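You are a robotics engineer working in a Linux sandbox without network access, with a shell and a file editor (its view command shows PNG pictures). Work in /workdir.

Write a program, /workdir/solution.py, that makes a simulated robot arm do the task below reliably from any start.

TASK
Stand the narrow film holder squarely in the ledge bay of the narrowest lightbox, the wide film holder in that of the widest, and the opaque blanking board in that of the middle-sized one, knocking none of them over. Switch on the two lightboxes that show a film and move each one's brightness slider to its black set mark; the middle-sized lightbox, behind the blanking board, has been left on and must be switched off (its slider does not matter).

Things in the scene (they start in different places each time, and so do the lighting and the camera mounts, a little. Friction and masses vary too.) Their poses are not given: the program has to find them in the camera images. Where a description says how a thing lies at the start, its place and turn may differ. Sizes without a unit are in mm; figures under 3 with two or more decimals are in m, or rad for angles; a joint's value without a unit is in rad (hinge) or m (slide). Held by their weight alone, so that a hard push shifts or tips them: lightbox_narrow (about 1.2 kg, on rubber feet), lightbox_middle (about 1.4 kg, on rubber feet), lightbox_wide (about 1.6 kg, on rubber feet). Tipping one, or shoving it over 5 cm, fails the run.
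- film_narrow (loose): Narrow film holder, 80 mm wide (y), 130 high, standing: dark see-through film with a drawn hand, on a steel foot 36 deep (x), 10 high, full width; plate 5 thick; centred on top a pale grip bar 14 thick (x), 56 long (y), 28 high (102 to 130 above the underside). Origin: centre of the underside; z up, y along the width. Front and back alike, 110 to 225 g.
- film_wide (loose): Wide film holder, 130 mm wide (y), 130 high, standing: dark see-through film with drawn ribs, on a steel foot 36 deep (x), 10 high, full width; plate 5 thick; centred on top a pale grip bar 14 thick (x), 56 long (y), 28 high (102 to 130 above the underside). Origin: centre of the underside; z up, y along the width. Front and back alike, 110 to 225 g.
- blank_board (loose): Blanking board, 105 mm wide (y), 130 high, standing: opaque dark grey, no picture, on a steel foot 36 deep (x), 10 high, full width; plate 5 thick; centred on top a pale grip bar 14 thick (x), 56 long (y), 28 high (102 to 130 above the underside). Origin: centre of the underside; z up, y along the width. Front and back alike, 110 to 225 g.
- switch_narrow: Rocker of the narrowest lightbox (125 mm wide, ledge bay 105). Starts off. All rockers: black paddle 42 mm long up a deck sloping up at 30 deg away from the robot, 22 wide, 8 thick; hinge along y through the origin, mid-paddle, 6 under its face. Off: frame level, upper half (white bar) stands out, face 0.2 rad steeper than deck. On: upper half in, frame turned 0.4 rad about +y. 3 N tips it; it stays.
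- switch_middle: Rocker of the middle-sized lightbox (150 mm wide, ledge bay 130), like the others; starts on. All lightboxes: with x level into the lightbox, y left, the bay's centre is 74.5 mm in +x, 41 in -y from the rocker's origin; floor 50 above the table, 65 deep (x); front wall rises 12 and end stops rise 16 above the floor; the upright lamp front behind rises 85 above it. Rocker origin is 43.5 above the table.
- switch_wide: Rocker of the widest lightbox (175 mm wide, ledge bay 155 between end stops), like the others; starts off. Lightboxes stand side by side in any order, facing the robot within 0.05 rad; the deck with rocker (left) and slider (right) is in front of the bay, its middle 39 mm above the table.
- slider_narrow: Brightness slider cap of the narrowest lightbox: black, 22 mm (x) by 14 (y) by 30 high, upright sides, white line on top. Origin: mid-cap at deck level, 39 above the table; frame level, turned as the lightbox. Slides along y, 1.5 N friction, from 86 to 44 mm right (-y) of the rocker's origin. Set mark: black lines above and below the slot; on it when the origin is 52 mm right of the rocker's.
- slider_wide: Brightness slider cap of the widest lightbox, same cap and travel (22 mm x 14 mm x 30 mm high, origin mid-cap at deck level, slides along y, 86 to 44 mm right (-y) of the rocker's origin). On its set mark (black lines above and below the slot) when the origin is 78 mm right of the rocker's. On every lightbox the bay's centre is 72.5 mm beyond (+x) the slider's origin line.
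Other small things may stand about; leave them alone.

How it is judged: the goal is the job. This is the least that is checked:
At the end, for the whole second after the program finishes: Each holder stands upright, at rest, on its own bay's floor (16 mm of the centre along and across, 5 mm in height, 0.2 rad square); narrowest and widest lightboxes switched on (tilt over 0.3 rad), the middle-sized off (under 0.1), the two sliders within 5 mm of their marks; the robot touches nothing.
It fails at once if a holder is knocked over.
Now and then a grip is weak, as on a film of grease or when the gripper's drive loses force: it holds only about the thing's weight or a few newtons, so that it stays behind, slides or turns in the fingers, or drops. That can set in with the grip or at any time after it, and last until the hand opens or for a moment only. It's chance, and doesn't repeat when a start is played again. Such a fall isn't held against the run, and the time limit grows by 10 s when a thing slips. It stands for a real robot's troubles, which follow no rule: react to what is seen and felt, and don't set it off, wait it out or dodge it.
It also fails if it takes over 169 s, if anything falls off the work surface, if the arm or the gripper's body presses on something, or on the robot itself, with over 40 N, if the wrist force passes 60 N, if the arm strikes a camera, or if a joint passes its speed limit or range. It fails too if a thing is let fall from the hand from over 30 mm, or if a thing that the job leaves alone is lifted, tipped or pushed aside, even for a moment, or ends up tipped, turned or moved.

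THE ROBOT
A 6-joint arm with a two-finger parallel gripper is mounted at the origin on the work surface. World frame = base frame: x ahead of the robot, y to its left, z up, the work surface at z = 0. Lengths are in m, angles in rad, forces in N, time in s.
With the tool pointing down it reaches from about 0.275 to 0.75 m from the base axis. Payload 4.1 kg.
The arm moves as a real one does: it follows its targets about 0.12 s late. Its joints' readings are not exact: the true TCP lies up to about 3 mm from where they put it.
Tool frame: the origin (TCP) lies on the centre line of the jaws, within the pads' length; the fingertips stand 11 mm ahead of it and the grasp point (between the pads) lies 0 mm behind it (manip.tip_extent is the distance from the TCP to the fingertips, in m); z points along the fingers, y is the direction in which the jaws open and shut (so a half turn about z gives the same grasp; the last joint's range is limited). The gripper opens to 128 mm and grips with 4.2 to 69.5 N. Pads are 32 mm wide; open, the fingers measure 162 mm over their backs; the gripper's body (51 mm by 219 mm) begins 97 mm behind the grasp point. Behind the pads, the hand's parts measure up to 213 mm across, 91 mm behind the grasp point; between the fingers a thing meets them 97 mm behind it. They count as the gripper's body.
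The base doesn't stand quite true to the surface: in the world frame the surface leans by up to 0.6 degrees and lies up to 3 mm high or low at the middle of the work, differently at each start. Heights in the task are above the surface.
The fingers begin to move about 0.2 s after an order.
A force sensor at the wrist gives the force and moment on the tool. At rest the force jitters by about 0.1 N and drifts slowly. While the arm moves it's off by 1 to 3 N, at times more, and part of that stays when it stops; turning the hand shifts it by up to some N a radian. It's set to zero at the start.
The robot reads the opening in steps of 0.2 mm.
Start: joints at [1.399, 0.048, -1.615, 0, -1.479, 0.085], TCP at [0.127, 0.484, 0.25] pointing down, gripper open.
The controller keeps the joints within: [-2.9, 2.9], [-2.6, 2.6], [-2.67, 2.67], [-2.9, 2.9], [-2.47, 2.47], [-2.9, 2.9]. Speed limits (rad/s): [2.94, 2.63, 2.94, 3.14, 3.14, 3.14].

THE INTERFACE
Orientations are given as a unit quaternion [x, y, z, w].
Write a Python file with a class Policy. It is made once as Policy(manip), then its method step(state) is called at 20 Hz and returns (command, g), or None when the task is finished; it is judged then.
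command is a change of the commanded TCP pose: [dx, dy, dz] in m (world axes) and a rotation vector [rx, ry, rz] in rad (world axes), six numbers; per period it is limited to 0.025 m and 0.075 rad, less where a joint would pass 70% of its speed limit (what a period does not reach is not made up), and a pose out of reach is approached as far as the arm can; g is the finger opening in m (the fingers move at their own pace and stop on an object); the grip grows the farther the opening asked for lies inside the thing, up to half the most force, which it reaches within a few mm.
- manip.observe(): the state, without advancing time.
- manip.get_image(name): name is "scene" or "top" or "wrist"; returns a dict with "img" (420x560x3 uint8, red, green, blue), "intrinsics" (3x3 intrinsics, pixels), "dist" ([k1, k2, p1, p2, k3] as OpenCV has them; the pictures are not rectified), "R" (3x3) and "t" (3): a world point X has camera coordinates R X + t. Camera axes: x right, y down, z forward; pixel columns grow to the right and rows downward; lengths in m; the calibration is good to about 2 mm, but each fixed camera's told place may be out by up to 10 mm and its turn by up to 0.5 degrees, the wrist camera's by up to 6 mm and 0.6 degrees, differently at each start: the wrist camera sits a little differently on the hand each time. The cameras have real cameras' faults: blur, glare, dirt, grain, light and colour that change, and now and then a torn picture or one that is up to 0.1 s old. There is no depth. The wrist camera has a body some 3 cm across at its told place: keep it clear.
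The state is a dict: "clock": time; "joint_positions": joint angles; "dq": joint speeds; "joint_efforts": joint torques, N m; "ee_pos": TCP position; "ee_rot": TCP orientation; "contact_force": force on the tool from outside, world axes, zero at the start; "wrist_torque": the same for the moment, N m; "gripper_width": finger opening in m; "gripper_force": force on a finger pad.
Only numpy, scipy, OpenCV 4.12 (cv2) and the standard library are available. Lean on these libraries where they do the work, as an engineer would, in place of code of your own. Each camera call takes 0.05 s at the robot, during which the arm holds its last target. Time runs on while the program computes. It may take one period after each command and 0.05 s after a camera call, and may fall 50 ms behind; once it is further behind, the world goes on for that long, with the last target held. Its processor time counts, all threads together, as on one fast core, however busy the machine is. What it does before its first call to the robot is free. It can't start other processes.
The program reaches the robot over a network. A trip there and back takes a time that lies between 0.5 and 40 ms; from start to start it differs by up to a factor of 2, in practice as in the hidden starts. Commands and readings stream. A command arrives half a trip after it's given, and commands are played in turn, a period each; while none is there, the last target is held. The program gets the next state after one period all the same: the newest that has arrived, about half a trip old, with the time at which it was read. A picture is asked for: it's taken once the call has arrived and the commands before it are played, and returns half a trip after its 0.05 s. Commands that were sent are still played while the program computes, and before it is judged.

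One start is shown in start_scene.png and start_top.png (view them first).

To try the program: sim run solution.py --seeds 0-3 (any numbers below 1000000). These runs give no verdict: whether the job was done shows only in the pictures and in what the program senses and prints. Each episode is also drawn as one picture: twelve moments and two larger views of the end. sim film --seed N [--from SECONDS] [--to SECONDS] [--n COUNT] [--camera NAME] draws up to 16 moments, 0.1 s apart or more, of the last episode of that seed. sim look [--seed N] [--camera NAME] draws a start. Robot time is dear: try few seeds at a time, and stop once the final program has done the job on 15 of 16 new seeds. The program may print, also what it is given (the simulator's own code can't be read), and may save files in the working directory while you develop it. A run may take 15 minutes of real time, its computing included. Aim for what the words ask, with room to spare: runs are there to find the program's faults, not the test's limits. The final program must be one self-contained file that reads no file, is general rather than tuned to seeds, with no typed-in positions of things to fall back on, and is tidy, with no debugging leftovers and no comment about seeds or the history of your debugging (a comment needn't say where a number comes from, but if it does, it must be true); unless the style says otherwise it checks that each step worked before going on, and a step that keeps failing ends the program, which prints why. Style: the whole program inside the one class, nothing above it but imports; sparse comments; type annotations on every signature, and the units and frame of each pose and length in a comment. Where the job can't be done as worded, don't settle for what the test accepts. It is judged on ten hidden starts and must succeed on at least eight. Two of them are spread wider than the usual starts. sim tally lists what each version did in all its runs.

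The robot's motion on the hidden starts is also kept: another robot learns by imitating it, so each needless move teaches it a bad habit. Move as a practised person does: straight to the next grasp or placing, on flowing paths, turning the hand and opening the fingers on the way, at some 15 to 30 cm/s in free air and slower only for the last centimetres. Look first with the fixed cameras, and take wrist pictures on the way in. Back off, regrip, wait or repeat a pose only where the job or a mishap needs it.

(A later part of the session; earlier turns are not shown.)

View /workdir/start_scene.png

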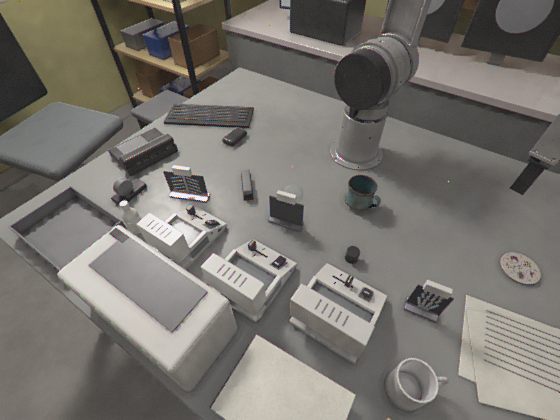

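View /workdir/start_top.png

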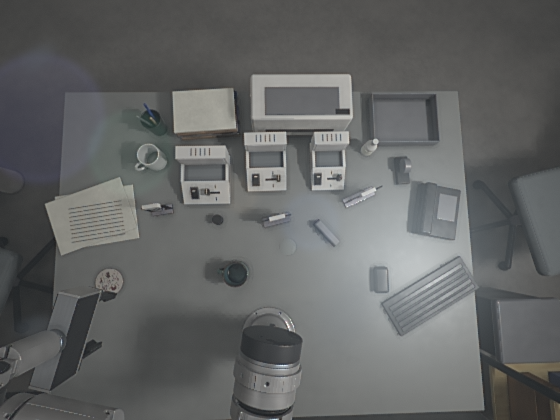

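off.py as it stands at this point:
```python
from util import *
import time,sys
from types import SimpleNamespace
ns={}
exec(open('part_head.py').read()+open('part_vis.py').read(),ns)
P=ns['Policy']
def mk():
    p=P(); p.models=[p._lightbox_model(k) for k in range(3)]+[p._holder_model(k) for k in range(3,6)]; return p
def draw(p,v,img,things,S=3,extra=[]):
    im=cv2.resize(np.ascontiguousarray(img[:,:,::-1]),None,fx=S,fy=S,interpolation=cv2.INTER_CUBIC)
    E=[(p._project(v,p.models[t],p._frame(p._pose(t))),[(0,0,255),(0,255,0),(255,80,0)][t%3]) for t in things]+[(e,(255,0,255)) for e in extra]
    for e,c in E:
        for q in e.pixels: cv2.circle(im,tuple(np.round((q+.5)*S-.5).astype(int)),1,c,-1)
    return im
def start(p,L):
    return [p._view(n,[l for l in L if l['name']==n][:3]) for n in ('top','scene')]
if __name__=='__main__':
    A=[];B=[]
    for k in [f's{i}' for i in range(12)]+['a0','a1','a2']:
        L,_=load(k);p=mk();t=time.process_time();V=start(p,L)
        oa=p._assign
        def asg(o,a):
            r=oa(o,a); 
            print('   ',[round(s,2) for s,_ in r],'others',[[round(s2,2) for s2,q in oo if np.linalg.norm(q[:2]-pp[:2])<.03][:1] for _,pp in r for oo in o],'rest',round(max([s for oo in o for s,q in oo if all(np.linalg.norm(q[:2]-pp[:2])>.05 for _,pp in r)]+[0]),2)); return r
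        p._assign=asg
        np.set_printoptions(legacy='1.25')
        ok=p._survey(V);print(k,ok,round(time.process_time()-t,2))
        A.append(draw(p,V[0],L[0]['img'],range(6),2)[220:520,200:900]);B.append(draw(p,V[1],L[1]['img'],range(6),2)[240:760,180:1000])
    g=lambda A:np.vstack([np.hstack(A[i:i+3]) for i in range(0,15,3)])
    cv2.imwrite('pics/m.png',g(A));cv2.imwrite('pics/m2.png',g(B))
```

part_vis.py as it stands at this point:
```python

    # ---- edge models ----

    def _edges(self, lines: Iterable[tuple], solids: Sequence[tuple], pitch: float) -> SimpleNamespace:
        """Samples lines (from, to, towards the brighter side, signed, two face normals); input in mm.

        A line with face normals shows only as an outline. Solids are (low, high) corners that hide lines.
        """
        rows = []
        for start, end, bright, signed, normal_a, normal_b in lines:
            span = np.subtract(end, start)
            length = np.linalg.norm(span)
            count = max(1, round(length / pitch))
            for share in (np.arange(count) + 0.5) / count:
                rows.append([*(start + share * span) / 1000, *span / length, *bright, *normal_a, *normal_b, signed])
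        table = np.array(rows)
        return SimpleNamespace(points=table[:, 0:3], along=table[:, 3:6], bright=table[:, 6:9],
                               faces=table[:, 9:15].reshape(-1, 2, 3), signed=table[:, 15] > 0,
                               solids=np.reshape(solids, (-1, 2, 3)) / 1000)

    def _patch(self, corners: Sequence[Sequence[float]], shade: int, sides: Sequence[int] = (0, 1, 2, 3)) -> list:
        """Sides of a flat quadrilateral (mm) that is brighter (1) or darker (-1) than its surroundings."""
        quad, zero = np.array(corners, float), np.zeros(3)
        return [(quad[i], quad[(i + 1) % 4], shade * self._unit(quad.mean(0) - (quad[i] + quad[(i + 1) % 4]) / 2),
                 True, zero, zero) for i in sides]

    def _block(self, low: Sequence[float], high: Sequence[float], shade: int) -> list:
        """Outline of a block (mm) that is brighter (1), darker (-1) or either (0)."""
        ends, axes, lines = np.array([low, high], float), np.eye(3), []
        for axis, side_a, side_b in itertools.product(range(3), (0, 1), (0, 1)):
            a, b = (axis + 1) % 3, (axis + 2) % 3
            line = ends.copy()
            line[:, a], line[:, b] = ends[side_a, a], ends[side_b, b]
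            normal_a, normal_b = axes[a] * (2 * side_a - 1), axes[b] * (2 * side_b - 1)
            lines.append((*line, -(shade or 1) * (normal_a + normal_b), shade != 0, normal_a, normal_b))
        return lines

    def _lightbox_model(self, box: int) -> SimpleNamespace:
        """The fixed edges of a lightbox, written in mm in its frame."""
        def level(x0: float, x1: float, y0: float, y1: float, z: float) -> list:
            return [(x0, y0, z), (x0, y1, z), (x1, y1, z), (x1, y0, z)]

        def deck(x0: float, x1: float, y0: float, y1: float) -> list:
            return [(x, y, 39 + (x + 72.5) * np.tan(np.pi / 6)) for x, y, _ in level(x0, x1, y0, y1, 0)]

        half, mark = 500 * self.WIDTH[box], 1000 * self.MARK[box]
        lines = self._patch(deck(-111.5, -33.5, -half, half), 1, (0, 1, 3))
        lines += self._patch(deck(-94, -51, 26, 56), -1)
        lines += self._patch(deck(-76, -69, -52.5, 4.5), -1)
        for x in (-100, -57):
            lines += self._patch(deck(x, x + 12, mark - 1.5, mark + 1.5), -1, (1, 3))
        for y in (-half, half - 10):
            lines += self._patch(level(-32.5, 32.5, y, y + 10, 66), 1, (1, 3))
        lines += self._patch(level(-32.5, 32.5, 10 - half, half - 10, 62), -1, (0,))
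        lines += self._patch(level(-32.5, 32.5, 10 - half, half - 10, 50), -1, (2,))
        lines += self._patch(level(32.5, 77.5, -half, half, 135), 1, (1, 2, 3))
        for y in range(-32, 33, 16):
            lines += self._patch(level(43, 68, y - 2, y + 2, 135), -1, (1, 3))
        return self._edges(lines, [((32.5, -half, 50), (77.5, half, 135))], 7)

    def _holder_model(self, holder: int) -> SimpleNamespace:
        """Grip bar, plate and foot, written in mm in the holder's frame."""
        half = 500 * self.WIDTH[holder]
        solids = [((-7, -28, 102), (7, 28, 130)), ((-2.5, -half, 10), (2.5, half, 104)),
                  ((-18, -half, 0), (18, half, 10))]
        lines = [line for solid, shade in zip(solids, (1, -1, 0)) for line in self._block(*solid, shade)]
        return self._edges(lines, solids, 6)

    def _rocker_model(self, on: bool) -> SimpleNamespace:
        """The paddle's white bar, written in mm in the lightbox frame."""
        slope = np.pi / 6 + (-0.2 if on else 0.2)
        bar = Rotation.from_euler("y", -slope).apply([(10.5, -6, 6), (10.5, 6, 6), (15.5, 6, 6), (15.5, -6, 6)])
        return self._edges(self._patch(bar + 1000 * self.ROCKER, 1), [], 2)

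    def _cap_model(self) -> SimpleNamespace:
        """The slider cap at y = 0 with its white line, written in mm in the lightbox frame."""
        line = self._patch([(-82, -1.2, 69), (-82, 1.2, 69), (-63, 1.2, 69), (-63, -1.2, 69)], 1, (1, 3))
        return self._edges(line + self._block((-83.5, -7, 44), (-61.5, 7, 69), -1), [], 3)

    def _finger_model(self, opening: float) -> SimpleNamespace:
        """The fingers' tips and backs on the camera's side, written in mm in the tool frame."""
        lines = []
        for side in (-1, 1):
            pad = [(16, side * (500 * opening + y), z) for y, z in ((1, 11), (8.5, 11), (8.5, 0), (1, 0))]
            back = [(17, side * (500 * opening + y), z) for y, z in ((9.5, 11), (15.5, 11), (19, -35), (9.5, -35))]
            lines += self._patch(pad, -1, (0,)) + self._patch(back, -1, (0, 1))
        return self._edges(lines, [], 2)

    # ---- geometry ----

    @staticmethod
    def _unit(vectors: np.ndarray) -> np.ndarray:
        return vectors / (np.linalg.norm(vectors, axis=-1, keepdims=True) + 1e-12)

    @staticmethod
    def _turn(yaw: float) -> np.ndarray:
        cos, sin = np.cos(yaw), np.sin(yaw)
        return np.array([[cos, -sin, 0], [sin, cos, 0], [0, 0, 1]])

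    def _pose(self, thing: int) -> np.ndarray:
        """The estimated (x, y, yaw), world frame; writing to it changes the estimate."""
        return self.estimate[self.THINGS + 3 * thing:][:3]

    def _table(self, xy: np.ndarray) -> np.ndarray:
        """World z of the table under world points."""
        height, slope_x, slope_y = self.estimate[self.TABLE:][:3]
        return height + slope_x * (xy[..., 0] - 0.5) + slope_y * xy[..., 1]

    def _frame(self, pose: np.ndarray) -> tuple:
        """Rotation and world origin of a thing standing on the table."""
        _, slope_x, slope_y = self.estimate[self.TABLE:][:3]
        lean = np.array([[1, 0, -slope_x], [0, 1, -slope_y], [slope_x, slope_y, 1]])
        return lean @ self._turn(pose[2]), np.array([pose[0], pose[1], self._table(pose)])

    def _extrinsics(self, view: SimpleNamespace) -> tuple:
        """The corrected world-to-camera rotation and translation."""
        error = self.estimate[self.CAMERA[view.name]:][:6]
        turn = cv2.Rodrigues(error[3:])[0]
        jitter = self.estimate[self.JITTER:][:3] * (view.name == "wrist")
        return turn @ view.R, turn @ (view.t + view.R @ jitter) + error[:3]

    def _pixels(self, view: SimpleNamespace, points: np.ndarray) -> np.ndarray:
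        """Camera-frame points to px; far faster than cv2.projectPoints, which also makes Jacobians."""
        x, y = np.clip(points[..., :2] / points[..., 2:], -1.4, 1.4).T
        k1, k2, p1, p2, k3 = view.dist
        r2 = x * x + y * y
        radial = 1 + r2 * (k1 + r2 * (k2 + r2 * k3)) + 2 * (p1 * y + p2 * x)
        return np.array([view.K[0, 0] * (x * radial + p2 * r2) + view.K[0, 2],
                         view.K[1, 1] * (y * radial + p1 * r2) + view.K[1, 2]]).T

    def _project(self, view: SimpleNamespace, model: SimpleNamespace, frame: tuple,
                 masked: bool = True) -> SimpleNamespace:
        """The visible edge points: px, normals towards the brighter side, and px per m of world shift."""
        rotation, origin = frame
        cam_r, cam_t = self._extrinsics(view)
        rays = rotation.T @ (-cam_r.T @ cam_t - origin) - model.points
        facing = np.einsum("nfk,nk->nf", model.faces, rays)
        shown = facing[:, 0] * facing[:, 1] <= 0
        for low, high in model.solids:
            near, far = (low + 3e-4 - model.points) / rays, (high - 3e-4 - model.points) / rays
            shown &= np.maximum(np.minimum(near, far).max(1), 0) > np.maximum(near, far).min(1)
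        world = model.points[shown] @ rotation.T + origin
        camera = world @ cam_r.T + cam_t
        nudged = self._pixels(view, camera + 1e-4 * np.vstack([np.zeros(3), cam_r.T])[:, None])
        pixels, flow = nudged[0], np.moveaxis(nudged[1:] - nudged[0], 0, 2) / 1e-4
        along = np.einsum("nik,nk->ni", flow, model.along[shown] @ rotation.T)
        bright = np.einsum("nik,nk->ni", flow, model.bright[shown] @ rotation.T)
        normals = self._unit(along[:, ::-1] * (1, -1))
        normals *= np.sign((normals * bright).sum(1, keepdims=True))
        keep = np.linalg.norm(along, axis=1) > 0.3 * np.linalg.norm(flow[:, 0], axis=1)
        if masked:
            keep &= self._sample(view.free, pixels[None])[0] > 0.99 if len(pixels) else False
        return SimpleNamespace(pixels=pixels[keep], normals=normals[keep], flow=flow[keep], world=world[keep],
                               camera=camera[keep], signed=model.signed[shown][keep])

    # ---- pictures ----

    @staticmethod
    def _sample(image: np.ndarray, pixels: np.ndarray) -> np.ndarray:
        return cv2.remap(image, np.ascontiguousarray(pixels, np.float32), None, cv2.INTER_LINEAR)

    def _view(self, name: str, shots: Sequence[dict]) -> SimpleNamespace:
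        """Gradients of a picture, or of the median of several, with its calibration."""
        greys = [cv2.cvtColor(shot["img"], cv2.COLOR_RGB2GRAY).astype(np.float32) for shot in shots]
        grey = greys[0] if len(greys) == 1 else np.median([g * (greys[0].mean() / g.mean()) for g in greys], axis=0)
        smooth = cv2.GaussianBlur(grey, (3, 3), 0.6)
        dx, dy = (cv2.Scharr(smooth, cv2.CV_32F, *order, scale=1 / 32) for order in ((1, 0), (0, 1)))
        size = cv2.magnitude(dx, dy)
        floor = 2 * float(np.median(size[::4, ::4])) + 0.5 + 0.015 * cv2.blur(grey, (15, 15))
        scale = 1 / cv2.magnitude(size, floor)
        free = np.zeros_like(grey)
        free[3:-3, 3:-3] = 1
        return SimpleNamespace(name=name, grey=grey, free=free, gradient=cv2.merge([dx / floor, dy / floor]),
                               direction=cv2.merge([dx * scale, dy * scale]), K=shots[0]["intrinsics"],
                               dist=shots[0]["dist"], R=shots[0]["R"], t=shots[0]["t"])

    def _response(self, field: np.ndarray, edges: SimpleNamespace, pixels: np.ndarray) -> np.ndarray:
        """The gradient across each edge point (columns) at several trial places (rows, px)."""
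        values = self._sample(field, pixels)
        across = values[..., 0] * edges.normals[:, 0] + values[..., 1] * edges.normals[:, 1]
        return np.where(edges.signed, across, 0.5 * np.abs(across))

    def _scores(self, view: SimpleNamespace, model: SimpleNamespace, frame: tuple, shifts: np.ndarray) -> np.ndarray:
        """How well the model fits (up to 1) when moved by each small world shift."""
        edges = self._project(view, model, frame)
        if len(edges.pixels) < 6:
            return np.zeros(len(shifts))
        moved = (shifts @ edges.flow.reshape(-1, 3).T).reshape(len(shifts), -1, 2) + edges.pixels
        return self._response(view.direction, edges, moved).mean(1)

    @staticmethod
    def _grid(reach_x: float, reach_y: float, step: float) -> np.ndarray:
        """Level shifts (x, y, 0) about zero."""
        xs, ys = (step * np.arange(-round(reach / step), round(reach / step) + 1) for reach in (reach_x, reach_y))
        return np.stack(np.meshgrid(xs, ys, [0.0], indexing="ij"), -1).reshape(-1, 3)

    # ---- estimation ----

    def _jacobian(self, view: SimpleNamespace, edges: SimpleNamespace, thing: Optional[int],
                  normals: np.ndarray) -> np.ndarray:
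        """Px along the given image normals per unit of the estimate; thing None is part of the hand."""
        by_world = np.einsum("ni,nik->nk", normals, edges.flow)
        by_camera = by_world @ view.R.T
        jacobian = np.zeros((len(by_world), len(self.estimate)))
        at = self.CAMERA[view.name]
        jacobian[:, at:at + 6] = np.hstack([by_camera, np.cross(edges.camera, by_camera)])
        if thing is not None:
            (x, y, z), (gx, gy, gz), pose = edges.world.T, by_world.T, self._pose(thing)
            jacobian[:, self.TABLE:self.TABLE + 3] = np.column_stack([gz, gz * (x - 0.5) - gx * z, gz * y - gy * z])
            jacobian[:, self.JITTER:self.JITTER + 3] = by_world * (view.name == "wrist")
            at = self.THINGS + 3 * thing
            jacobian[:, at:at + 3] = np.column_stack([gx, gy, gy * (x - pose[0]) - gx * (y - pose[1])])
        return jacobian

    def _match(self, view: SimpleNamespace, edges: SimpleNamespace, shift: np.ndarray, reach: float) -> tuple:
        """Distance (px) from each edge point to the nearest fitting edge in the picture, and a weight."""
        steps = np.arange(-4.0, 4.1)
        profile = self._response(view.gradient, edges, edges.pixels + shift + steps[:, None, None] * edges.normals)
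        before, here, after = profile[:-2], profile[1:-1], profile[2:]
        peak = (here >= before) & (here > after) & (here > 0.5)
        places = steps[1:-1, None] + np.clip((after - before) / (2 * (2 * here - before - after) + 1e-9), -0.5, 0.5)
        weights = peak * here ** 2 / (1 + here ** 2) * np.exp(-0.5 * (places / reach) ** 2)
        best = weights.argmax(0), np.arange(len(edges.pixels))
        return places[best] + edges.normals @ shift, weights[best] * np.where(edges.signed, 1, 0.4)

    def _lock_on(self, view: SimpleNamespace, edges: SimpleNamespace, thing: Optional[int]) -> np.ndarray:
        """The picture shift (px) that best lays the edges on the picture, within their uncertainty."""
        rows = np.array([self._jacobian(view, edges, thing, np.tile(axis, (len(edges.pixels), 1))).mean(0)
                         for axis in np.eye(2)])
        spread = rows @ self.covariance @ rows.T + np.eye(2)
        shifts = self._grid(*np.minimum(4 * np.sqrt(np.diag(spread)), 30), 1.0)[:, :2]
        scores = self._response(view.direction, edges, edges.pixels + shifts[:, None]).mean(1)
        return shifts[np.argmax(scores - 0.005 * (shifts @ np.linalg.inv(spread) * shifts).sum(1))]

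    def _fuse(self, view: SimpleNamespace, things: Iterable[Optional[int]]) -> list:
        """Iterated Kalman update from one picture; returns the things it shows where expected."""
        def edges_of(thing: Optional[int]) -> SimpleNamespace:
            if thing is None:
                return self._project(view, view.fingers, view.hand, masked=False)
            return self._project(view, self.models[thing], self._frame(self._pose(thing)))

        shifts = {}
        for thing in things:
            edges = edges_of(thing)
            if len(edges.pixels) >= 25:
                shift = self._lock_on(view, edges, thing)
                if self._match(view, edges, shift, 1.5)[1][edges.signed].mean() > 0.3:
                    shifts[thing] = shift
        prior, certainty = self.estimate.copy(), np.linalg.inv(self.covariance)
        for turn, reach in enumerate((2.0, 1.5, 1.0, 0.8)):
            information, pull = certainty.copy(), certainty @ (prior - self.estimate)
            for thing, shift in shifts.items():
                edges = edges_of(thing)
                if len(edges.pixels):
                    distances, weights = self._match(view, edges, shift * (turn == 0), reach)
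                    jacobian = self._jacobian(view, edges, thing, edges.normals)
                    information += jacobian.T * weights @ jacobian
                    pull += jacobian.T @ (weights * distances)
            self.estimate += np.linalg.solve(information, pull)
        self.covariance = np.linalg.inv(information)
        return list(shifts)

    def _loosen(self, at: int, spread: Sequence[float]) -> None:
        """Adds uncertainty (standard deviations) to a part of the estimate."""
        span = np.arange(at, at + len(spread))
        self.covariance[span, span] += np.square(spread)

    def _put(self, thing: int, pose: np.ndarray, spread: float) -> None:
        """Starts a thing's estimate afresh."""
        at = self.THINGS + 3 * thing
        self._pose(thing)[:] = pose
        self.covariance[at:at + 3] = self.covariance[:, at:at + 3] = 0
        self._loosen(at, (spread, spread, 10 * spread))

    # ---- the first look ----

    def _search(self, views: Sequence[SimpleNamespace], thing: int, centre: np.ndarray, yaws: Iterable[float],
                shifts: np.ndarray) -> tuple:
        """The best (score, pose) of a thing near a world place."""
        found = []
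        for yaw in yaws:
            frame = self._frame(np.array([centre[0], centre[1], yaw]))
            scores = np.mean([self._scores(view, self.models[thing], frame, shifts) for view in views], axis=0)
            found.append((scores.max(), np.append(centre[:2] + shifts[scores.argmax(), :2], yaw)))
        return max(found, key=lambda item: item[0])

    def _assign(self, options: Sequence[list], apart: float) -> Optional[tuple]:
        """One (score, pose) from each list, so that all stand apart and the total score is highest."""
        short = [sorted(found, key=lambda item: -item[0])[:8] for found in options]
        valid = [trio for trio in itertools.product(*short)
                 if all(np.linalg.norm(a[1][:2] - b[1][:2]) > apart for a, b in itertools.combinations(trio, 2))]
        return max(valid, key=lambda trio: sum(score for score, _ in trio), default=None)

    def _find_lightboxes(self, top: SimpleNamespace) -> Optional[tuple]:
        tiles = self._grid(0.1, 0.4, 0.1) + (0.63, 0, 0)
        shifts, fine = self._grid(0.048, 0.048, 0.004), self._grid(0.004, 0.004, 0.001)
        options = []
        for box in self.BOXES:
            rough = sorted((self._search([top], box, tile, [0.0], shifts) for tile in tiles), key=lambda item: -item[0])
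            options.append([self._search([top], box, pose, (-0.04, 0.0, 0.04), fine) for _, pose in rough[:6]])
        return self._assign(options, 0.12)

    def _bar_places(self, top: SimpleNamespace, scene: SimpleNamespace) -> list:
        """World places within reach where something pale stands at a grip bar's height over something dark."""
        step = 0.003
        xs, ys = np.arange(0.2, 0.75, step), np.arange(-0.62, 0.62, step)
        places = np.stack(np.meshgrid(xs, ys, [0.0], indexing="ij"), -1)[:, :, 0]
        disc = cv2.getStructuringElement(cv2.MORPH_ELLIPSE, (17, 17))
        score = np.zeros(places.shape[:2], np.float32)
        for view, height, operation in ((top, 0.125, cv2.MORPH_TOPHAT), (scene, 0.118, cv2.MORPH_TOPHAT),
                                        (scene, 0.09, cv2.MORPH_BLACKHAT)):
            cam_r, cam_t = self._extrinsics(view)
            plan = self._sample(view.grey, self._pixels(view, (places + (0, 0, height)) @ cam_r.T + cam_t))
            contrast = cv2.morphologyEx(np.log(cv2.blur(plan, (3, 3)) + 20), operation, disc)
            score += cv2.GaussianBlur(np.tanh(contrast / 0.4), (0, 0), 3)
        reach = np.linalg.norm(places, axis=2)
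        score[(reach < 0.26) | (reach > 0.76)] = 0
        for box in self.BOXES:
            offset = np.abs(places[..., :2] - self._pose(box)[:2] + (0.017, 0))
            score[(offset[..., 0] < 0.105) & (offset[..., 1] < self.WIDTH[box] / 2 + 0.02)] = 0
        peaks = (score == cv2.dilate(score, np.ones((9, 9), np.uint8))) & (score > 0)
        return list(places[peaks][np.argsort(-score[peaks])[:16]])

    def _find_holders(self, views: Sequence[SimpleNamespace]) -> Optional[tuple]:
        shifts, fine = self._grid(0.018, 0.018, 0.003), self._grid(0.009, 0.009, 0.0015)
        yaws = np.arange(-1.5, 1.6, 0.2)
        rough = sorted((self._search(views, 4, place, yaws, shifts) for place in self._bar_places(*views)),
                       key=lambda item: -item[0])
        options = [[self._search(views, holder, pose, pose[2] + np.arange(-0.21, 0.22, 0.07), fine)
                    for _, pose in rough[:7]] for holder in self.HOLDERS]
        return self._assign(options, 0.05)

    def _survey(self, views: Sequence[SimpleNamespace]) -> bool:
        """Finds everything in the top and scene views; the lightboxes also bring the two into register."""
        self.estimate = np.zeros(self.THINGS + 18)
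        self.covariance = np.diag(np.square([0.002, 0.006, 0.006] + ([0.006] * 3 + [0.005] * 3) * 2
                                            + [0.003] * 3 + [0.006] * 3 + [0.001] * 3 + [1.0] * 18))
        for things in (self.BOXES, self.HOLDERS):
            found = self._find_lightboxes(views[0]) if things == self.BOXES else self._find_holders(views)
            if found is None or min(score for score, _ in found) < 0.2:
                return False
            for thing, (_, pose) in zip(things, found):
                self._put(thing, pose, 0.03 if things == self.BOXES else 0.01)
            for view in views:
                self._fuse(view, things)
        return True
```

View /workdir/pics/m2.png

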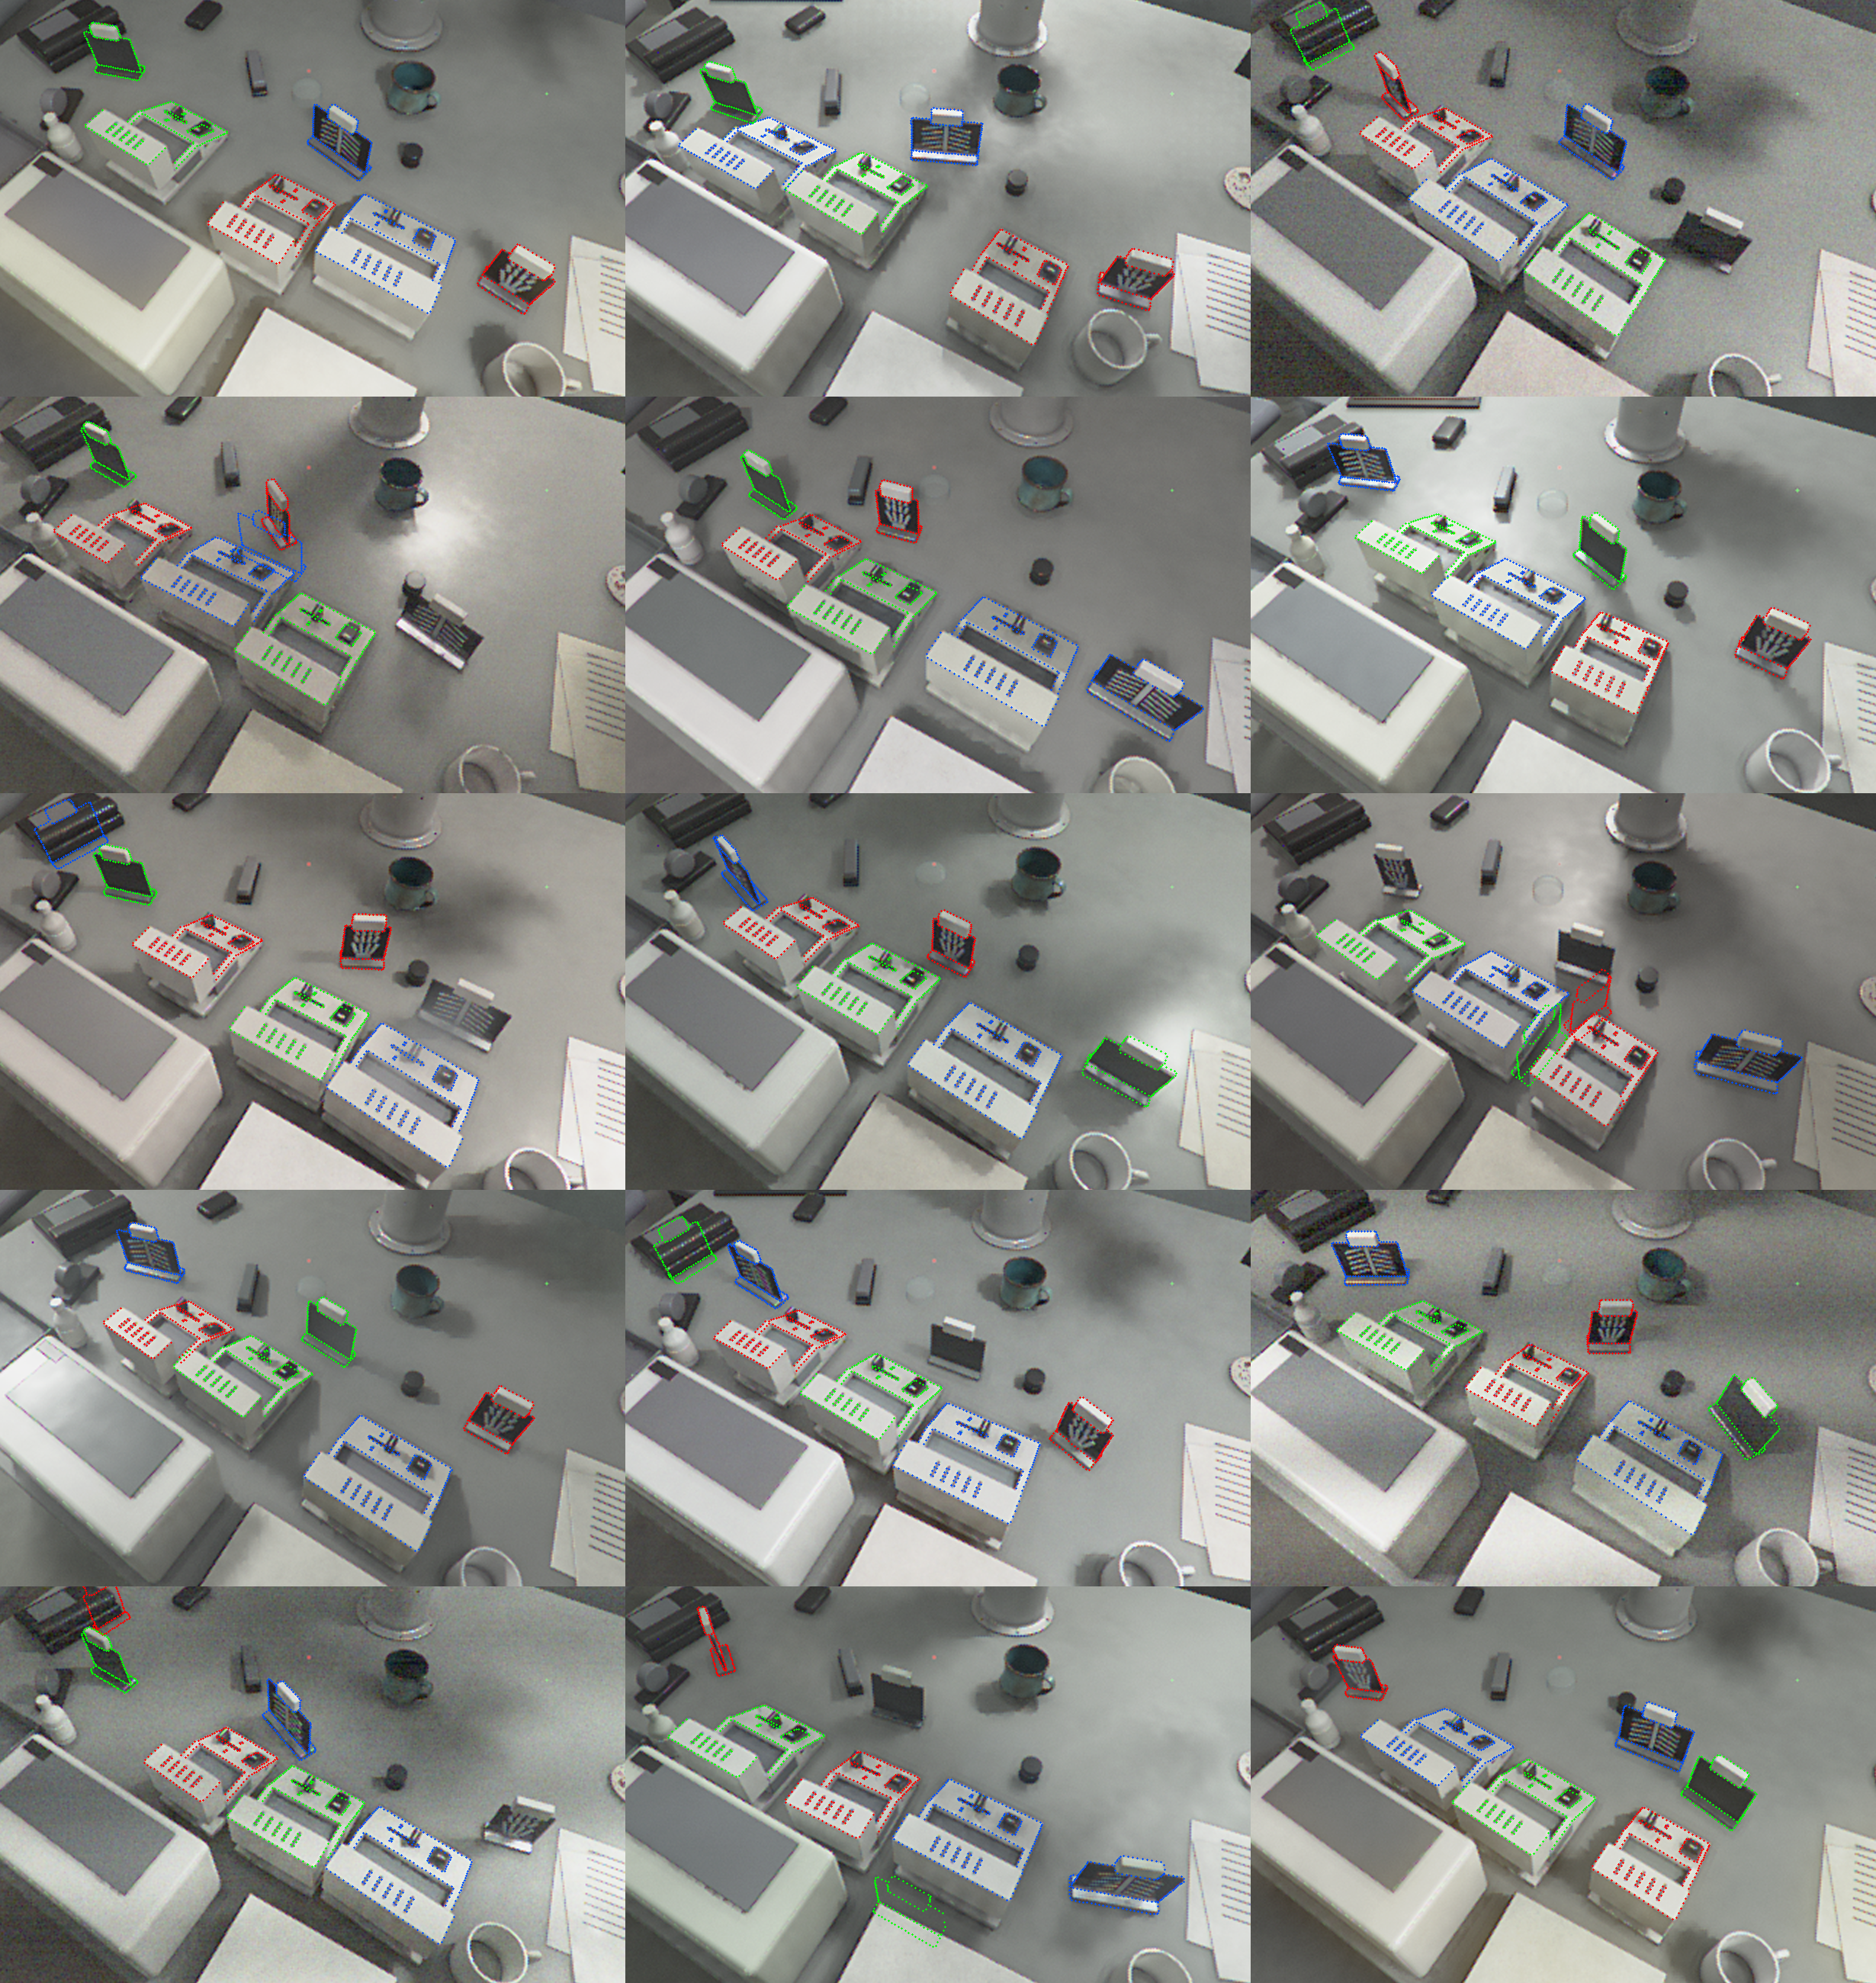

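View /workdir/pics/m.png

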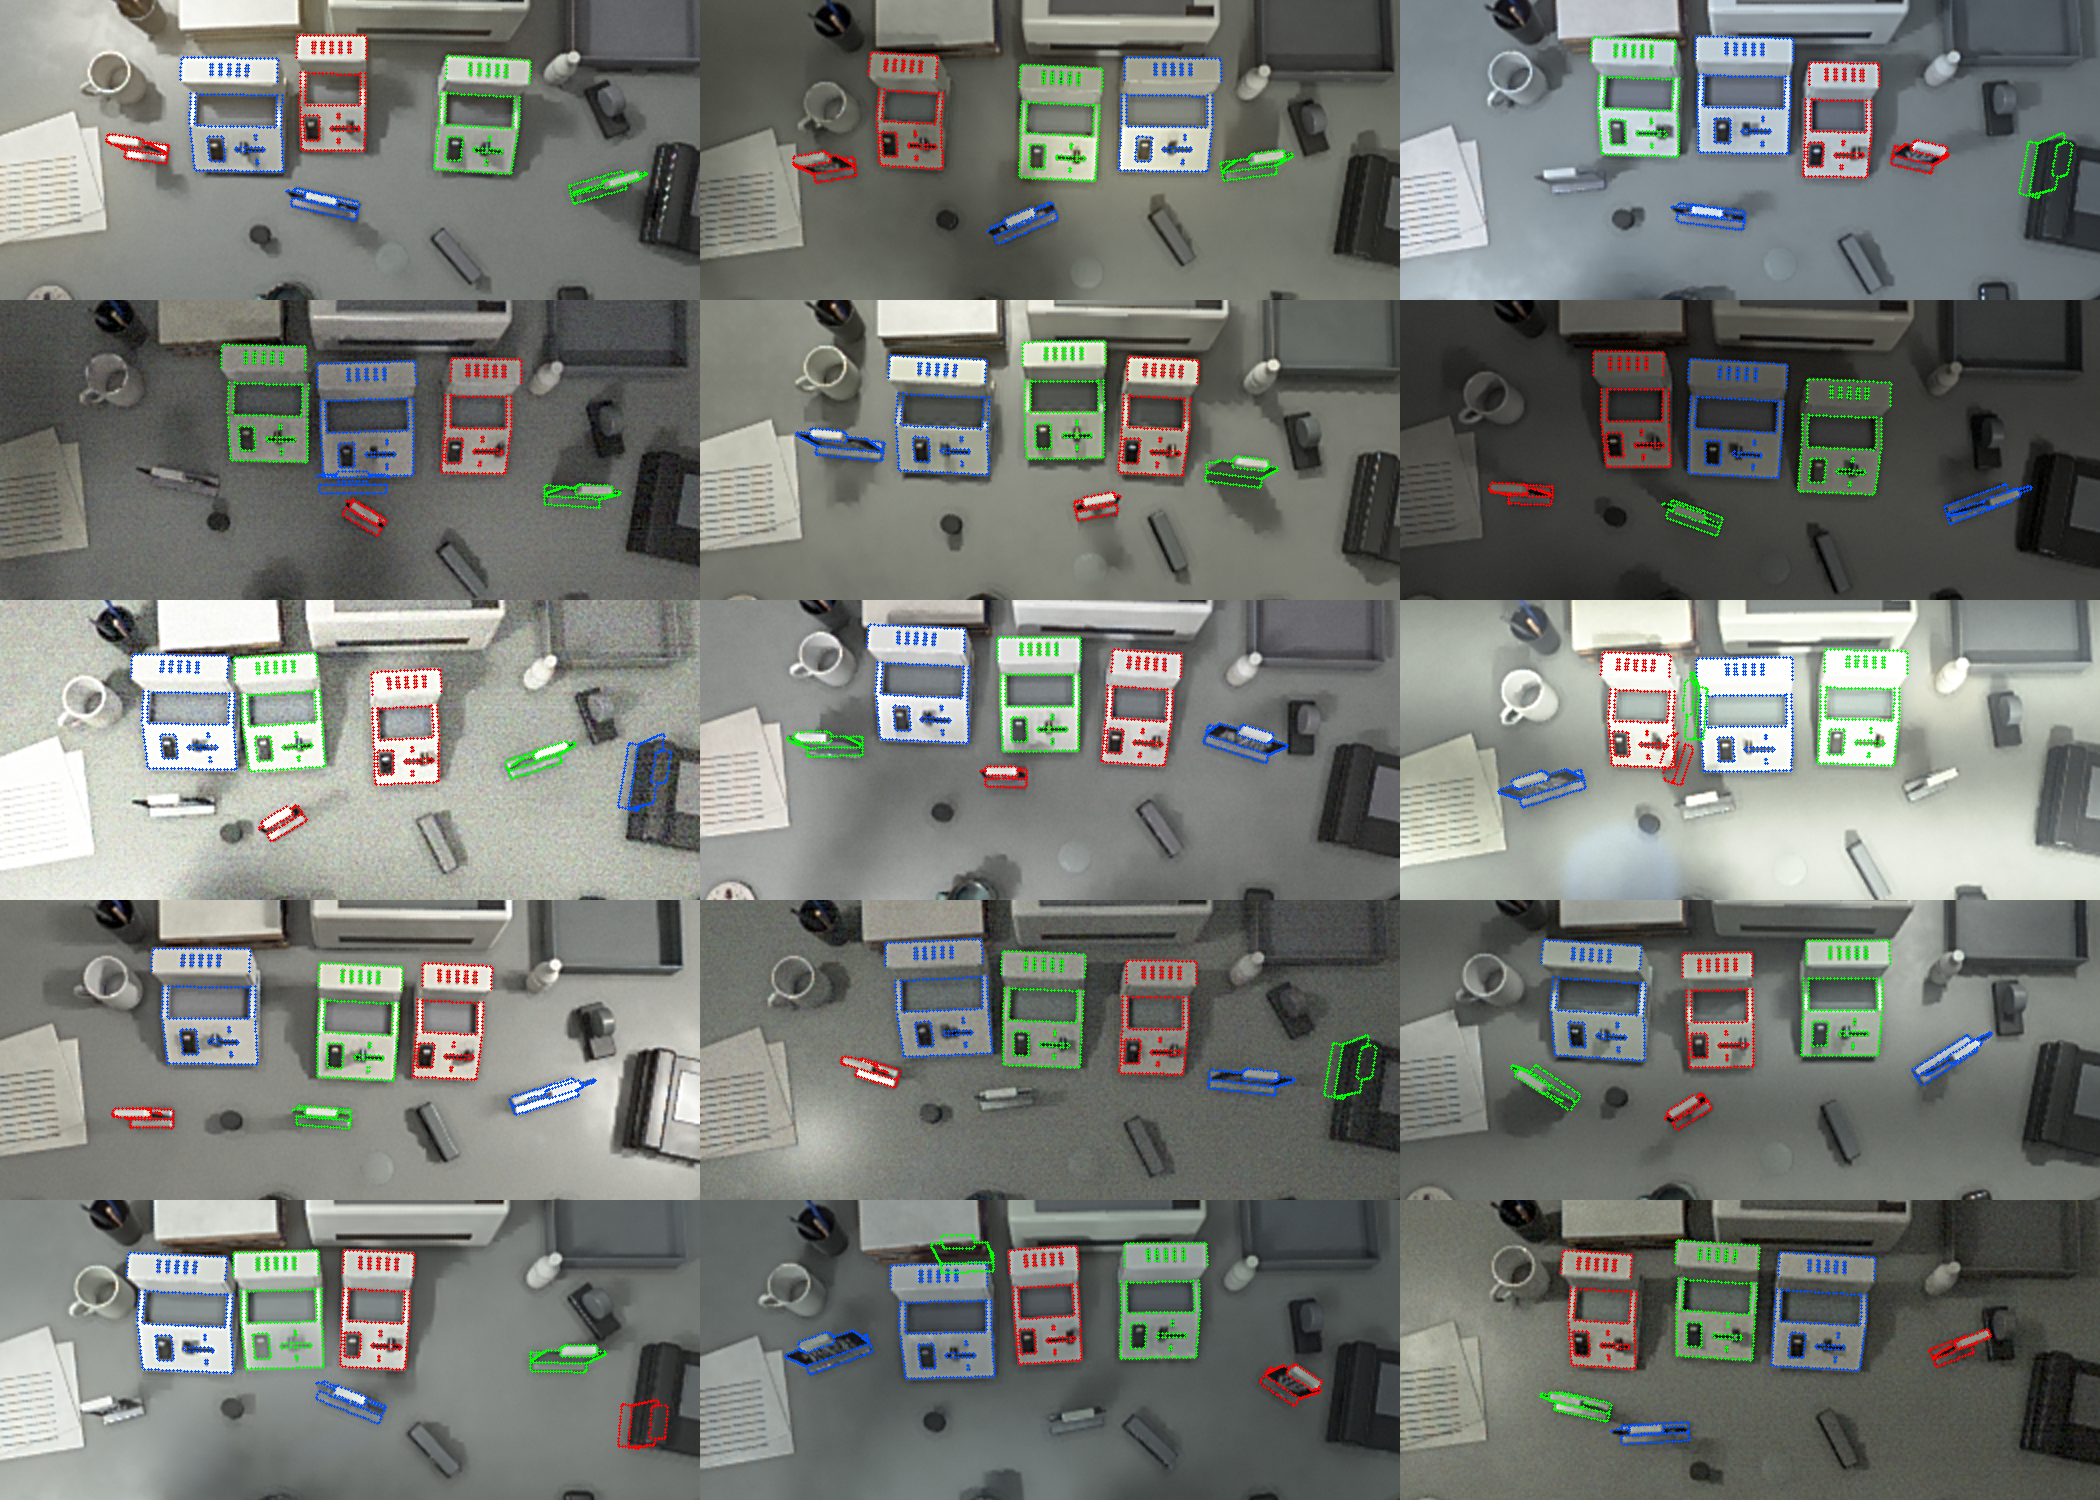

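```bash
cd /workdir; python3 - <<'E'
s=open('part_vis.py').read()
a=s.index('    def _search(');b=s.index('    def _survey(')
s=s[:a]+'''    def _search(self, views: Sequence[SimpleNamespace], model: SimpleNamespace, centre: np.ndarray,
                yaws: Iterable[float], shifts: np.ndarray) -> tuple:
        """The best (score, pose) of a model near a world place."""
        found = []
        for yaw in yaws:
            frame = self._frame(np.array([centre[0], centre[1], yaw]))
            scores = np.mean([self._scores(view, model, frame, shifts) for view in views], axis=0)
            found.append((scores.max(), np.append(centre[:2] + shifts[scores.argmax(), :2], yaw)))
        return max(found, key=lambda item: item[0])

    @staticmethod
    def _leaders(found: Iterable[tuple], count: int) -> list:
        """The poses of the best-scoring finds."""
        return [pose for _, pose in sorted(found, key=lambda item: -item[0])[:count]]

    def _assign(self, options: Sequence[list], apart: float) -> Optional[tuple]:
        """One (score, pose) from each list, so that all stand apart and the total score is highest."""
        valid = [trio for trio in itertools.product(*options)
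                 if all(np.linalg.norm(a[1][:2] - b[1][:2]) > apart for a, b in itertools.combinations(trio, 2))]
        return max(valid, key=lambda trio: sum(score for score, _ in trio), default=None)

    def _find_lightboxes(self, top: SimpleNamespace) -> Optional[tuple]:
        tiles = self._grid(0.1, 0.4, 0.1) + (0.63, 0, 0)
        shifts, fine = self._grid(0.048, 0.048, 0.004), self._grid(0.004, 0.004, 0.001)
        options = []
        for model in self.models[:3]:
            rough = self._leaders((self._search([top], model, tile, [0.0], shifts) for tile in tiles), 5)
            options.append([self._search([top], model, pose, (-0.04, 0.0, 0.04), fine) for pose in rough])
        return self._assign(options, 0.12)

    def _find_holders(self, views: Sequence[SimpleNamespace]) -> Optional[tuple]:
        """Looks for grip bars all over the reach, then tries each whole holder at the likeliest."""
        tiles = [tile for tile in self._grid(0.2, 0.5, 0.1) + (0.48, 0, 0) if np.linalg.norm(tile) < 0.78
                 and all(np.abs(tile[:2] - self._pose(box)[:2]).max() > 0.06 for box in self.BOXES)]
        bar = self._edges(self._block((-7, -28, 102), (7, 28, 130), 1), [], 8)
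        shifts, fine = self._grid(0.05, 0.05, 0.0033), self._grid(0.006, 0.006, 0.0015)
        rough = [self._search(views, bar, tile, np.arange(-1.4, 1.5, 0.28), shifts) for tile in tiles]
        print([(round(s,2),p.round(2).tolist()) for s,p in sorted(rough,key=lambda i:-i[0])[:7]])
        options = [[self._search(views, model, pose, pose[2] + np.arange(-0.21, 0.22, 0.07), fine)
                    for pose in self._leaders(rough, 8)] for model in self.models[3:]]
        return self._assign(options, 0.05)

'''+s[b:]
open('part_vis.py','w').write(s)
E
export OMP_NUM_THREADS=1 OPENBLAS_NUM_THREADS=1; sed -i 's/^ns={}/cv2.setNumThreads(1);ns={}/' off.py; python3 off.py | grep -v '0.8., 0.8'
```

```text
[(0.94, [0.48, -0.48, 0.28]), (0.88, [0.43, 0.05, -0.28]), (0.88, [0.43, 0.05, -0.28]), (0.86, [0.43, 0.05, -0.28]), (0.75, [0.43, 0.05, -0.28]), (0.72, [0.53, 0.41, 0.0]), (0.64, [0.53, 0.41, 0.0])]
    [0.61, 0.57, 0.62] others [[0.61], [0.43], [0.37], [0.56], [0.57], [0.45], [0.34], [0.47], [0.61]] rest 0.28
s0 True 1.98
[(0.84, [0.53, -0.4, 0.28]), (0.8, [0.42, 0.05, 0.56]), (0.79, [0.42, 0.05, 0.28]), (0.66, [0.52, 0.43, 0.28]), (0.65, [0.53, -0.39, 0.28]), (0.54, [0.69, -0.31, 1.4]), (0.54, [0.67, -0.09, 1.4])]
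    [0.64, 0.56, 0.61] others [[0.64], [0.42], [0.36], [0.43], [0.55], [0.48], [0.41], [0.43], [0.61]] rest 0.28
s1 True 1.73
[(0.86, [0.53, -0.35, -0.28]), (0.86, [0.53, -0.34, -0.28]), (0.83, [0.42, 0.05, 0.0]), (0.83, [0.49, 0.31, 0.0]), (0.68, [0.53, -0.35, -0.28]), (0.66, [0.53, -0.35, -0.28]), (0.61, [0.42, 0.05, 0.0])]
    [0.65, 0.65, 0.58] others [[0.65], [0.54], [0.4], [0.46], [0.65], [0.47], [0.33], [0.41], [0.58]] rest 0.27
s2 True 2.13
[(0.91, [0.48, -0.46, 0.0]), (0.82, [0.44, -0.05, -0.56]), (0.77, [0.44, -0.05, -0.56]), (0.65, [0.48, -0.45, 0.0]), (0.63, [0.5, 0.3, -0.28]), (0.57, [0.59, -0.22, 0.0]), (0.51, [0.43, -0.06, -0.56])]
    [0.52, 0.52, 0.57] others [[0.52], [0.41], [0.33], [0.38], [0.52], [0.43], [0.37], [0.4], [0.57]] rest 0.27
s3 True 1.68
[(0.93, [0.44, -0.09, 0.28]), (0.85, [0.55, 0.4, 0.0]), (0.85, [0.52, -0.35, 0.0]), (0.75, [0.52, -0.35, 0.0]), (0.61, [0.72, -0.07, 0.0]), (0.61, [0.67, -0.25, 1.4]), (0.49, [0.6, -0.13, 1.4])]
    [0.64, 0.62, 0.76] others [[0.64], [0.41], [0.36], [0.45], [0.62], [0.49], [0.51], [0.61], [0.76]] rest 0.4
s4 True 1.95
[(0.82, [0.46, 0.4, 0.0]), (0.79, [0.42, 0.07, -0.28]), (0.72, [0.47, -0.49, 0.28]), (0.59, [0.43, 0.08, -0.28]), (0.53, [0.68, 0.14, 1.4]), (0.51, [0.52, -0.13, 1.4]), (0.5, [0.58, 0.15, -0.28])]
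    [0.59, 0.62, 0.62] others [[0.59], [0.38], [0.31], [0.53], [0.62], [0.48], [0.45], [0.5], [0.62]] rest 0.3
s5 True 2.18
[(0.88, [0.53, -0.38, 0.28]), (0.83, [0.42, 0.12, 0.56]), (0.73, [0.46, 0.32, 0.0]), (0.52, [0.43, 0.12, 0.56]), (0.52, [0.53, -0.38, 0.28]), (0.49, [0.63, 0.12, 0.0]), (0.48, [0.72, -0.32, -0.28])]
    [0.71, 0.62, 0.7] others [[0.71], [0.47], [0.4], [0.56], [0.62], [0.5], [0.43], [0.51], [0.7]] rest 0.35
s6 True 1.84
[(0.91, [0.56, -0.39, -0.28]), (0.9, [0.48, 0.06, 0.0]), (0.66, [0.53, 0.41, 0.0]), (0.58, [0.63, 0.02, 0.0]), (0.55, [0.53, 0.39, -0.28]), (0.53, [0.71, 0.15, 1.4]), (0.52, [0.68, -0.25, 1.4])]
    [0.58, 0.52, 0.69] others [[0.58], [0.38], [0.32], [0.32], [0.52], [0.36], [0.42], [0.53], [0.69]] rest 0.43
s7 True 1.77
[(0.88, [0.48, 0.4, 0.28]), (0.73, [0.45, 0.08, 0.28]), (0.71, [0.48, -0.35, 0.28]), (0.71, [0.48, -0.35, 0.28]), (0.57, [0.69, -0.29, 1.4]), (0.51, [0.6, 0.11, 1.4]), (0.49, [0.69, 0.26, -1.4])]
    [0.57, 0.57, 0.71] others [[0.57], [0.39], [0.33], [0.46], [0.57], [0.4], [0.39], [0.54], [0.71]] rest 0.39
s8 True 2.2
    [0.8, 0.82, 0.79] others [[0.8], [0.54], [0.49], [0.56], [0.82], [0.51], [0.5], [0.55], [0.79]] rest 0
[(0.84, [0.42, 0.36, 0.0]), (0.83, [0.43, 0.03, 0.0]), (0.59, [0.43, 0.03, 0.0]), (0.54, [0.44, -0.35, 0.28]), (0.54, [0.44, -0.35, 0.28]), (0.47, [0.59, -0.1, 1.4]), (0.47, [0.5, -0.16, 0.0])]
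    [0.61, 0.56, 0.27] others [[0.61], [0.43], [0.36], [0.44], [0.56], [0.42], [0.29], [0.29], [0.27]] rest 0.27
s9 True 1.88
[(0.87, [0.49, -0.39, 0.0]), (0.85, [0.46, 0.08, 0.0]), (0.55, [0.52, 0.33, -0.28]), (0.51, [0.72, 0.11, -1.4]), (0.49, [0.67, -0.27, -1.4]), (0.47, [0.61, 0.1, -1.4]), (0.47, [0.6, 0.23, 0.28])]
    [0.59, 0.67, 0.73] others [[0.59], [0.39], [0.32], [0.52], [0.67], [0.5], [0.44], [0.63], [0.73]] rest 0.25
s10 True 1.85
[(0.9, [0.41, 0.1, 0.56]), (0.87, [0.45, 0.37, -0.56]), (0.67, [0.53, -0.41, 0.56]), (0.67, [0.53, -0.4, 0.28]), (0.54, [0.68, 0.01, 0.0]), (0.49, [0.54, -0.12, -1.4]), (0.47, [0.49, 0.06, 0.0])]
    [0.64, 0.51, 0.57] others [[0.64], [0.42], [0.36], [0.35], [0.51], [0.39], [0.38], [0.48], [0.57]] rest 0.31
s11 True 2.0
[(0.94, [0.53, -0.43, 0.0]), (0.94, [0.53, -0.43, 0.0]), (0.89, [0.45, -0.03, -0.28]), (0.61, [0.44, 0.41, 0.28]), (0.57, [0.61, 0.23, 0.0]), (0.52, [0.62, -0.05, 0.0]), (0.5, [0.72, -0.32, -0.56])]
    [0.63, 0.64, 0.56] others [[0.63], [0.46], [0.36], [0.51], [0.64], [0.53], [0.34], [0.49], [0.56]] rest 0.35
a0 True 1.8
[(0.91, [0.48, -0.47, -0.56]), (0.77, [0.42, -0.06, 0.0]), (0.69, [0.56, 0.41, 0.28]), (0.61, [0.71, -0.3, 1.4]), (0.59, [0.71, -0.06, -1.4]), (0.54, [0.61, 0.14, 0.0]), (0.51, [0.63, -0.06, 1.4])]
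    [0.64, 0.53, 0.69] others [[0.64], [0.52], [0.41], [0.4], [0.53], [0.37], [0.33], [0.47], [0.69]] rest 0.3
a1 True 1.93
    [0.74, 0.79, 0.83] others [[0.74], [0.43], [0.37], [0.53], [0.79], [0.54], [0.48], [0.58], [0.83]] rest 0
[(0.92, [0.57, -0.43, 0.28]), (0.89, [0.39, 0.16, 0.0]), (0.66, [0.44, 0.31, -0.28]), (0.53, [0.43, 0.31, -0.28]), (0.5, [0.39, 0.15, 0.0]), (0.48, [0.57, -0.45, 0.0]), (0.48, [0.61, -0.02, 1.4])]
    [0.64, 0.63, 0.62] others [[0.64], [0.44], [0.4], [0.44], [0.63], [0.46], [0.4], [0.43], [0.62]] rest 0.29
a2 True 2.06
```

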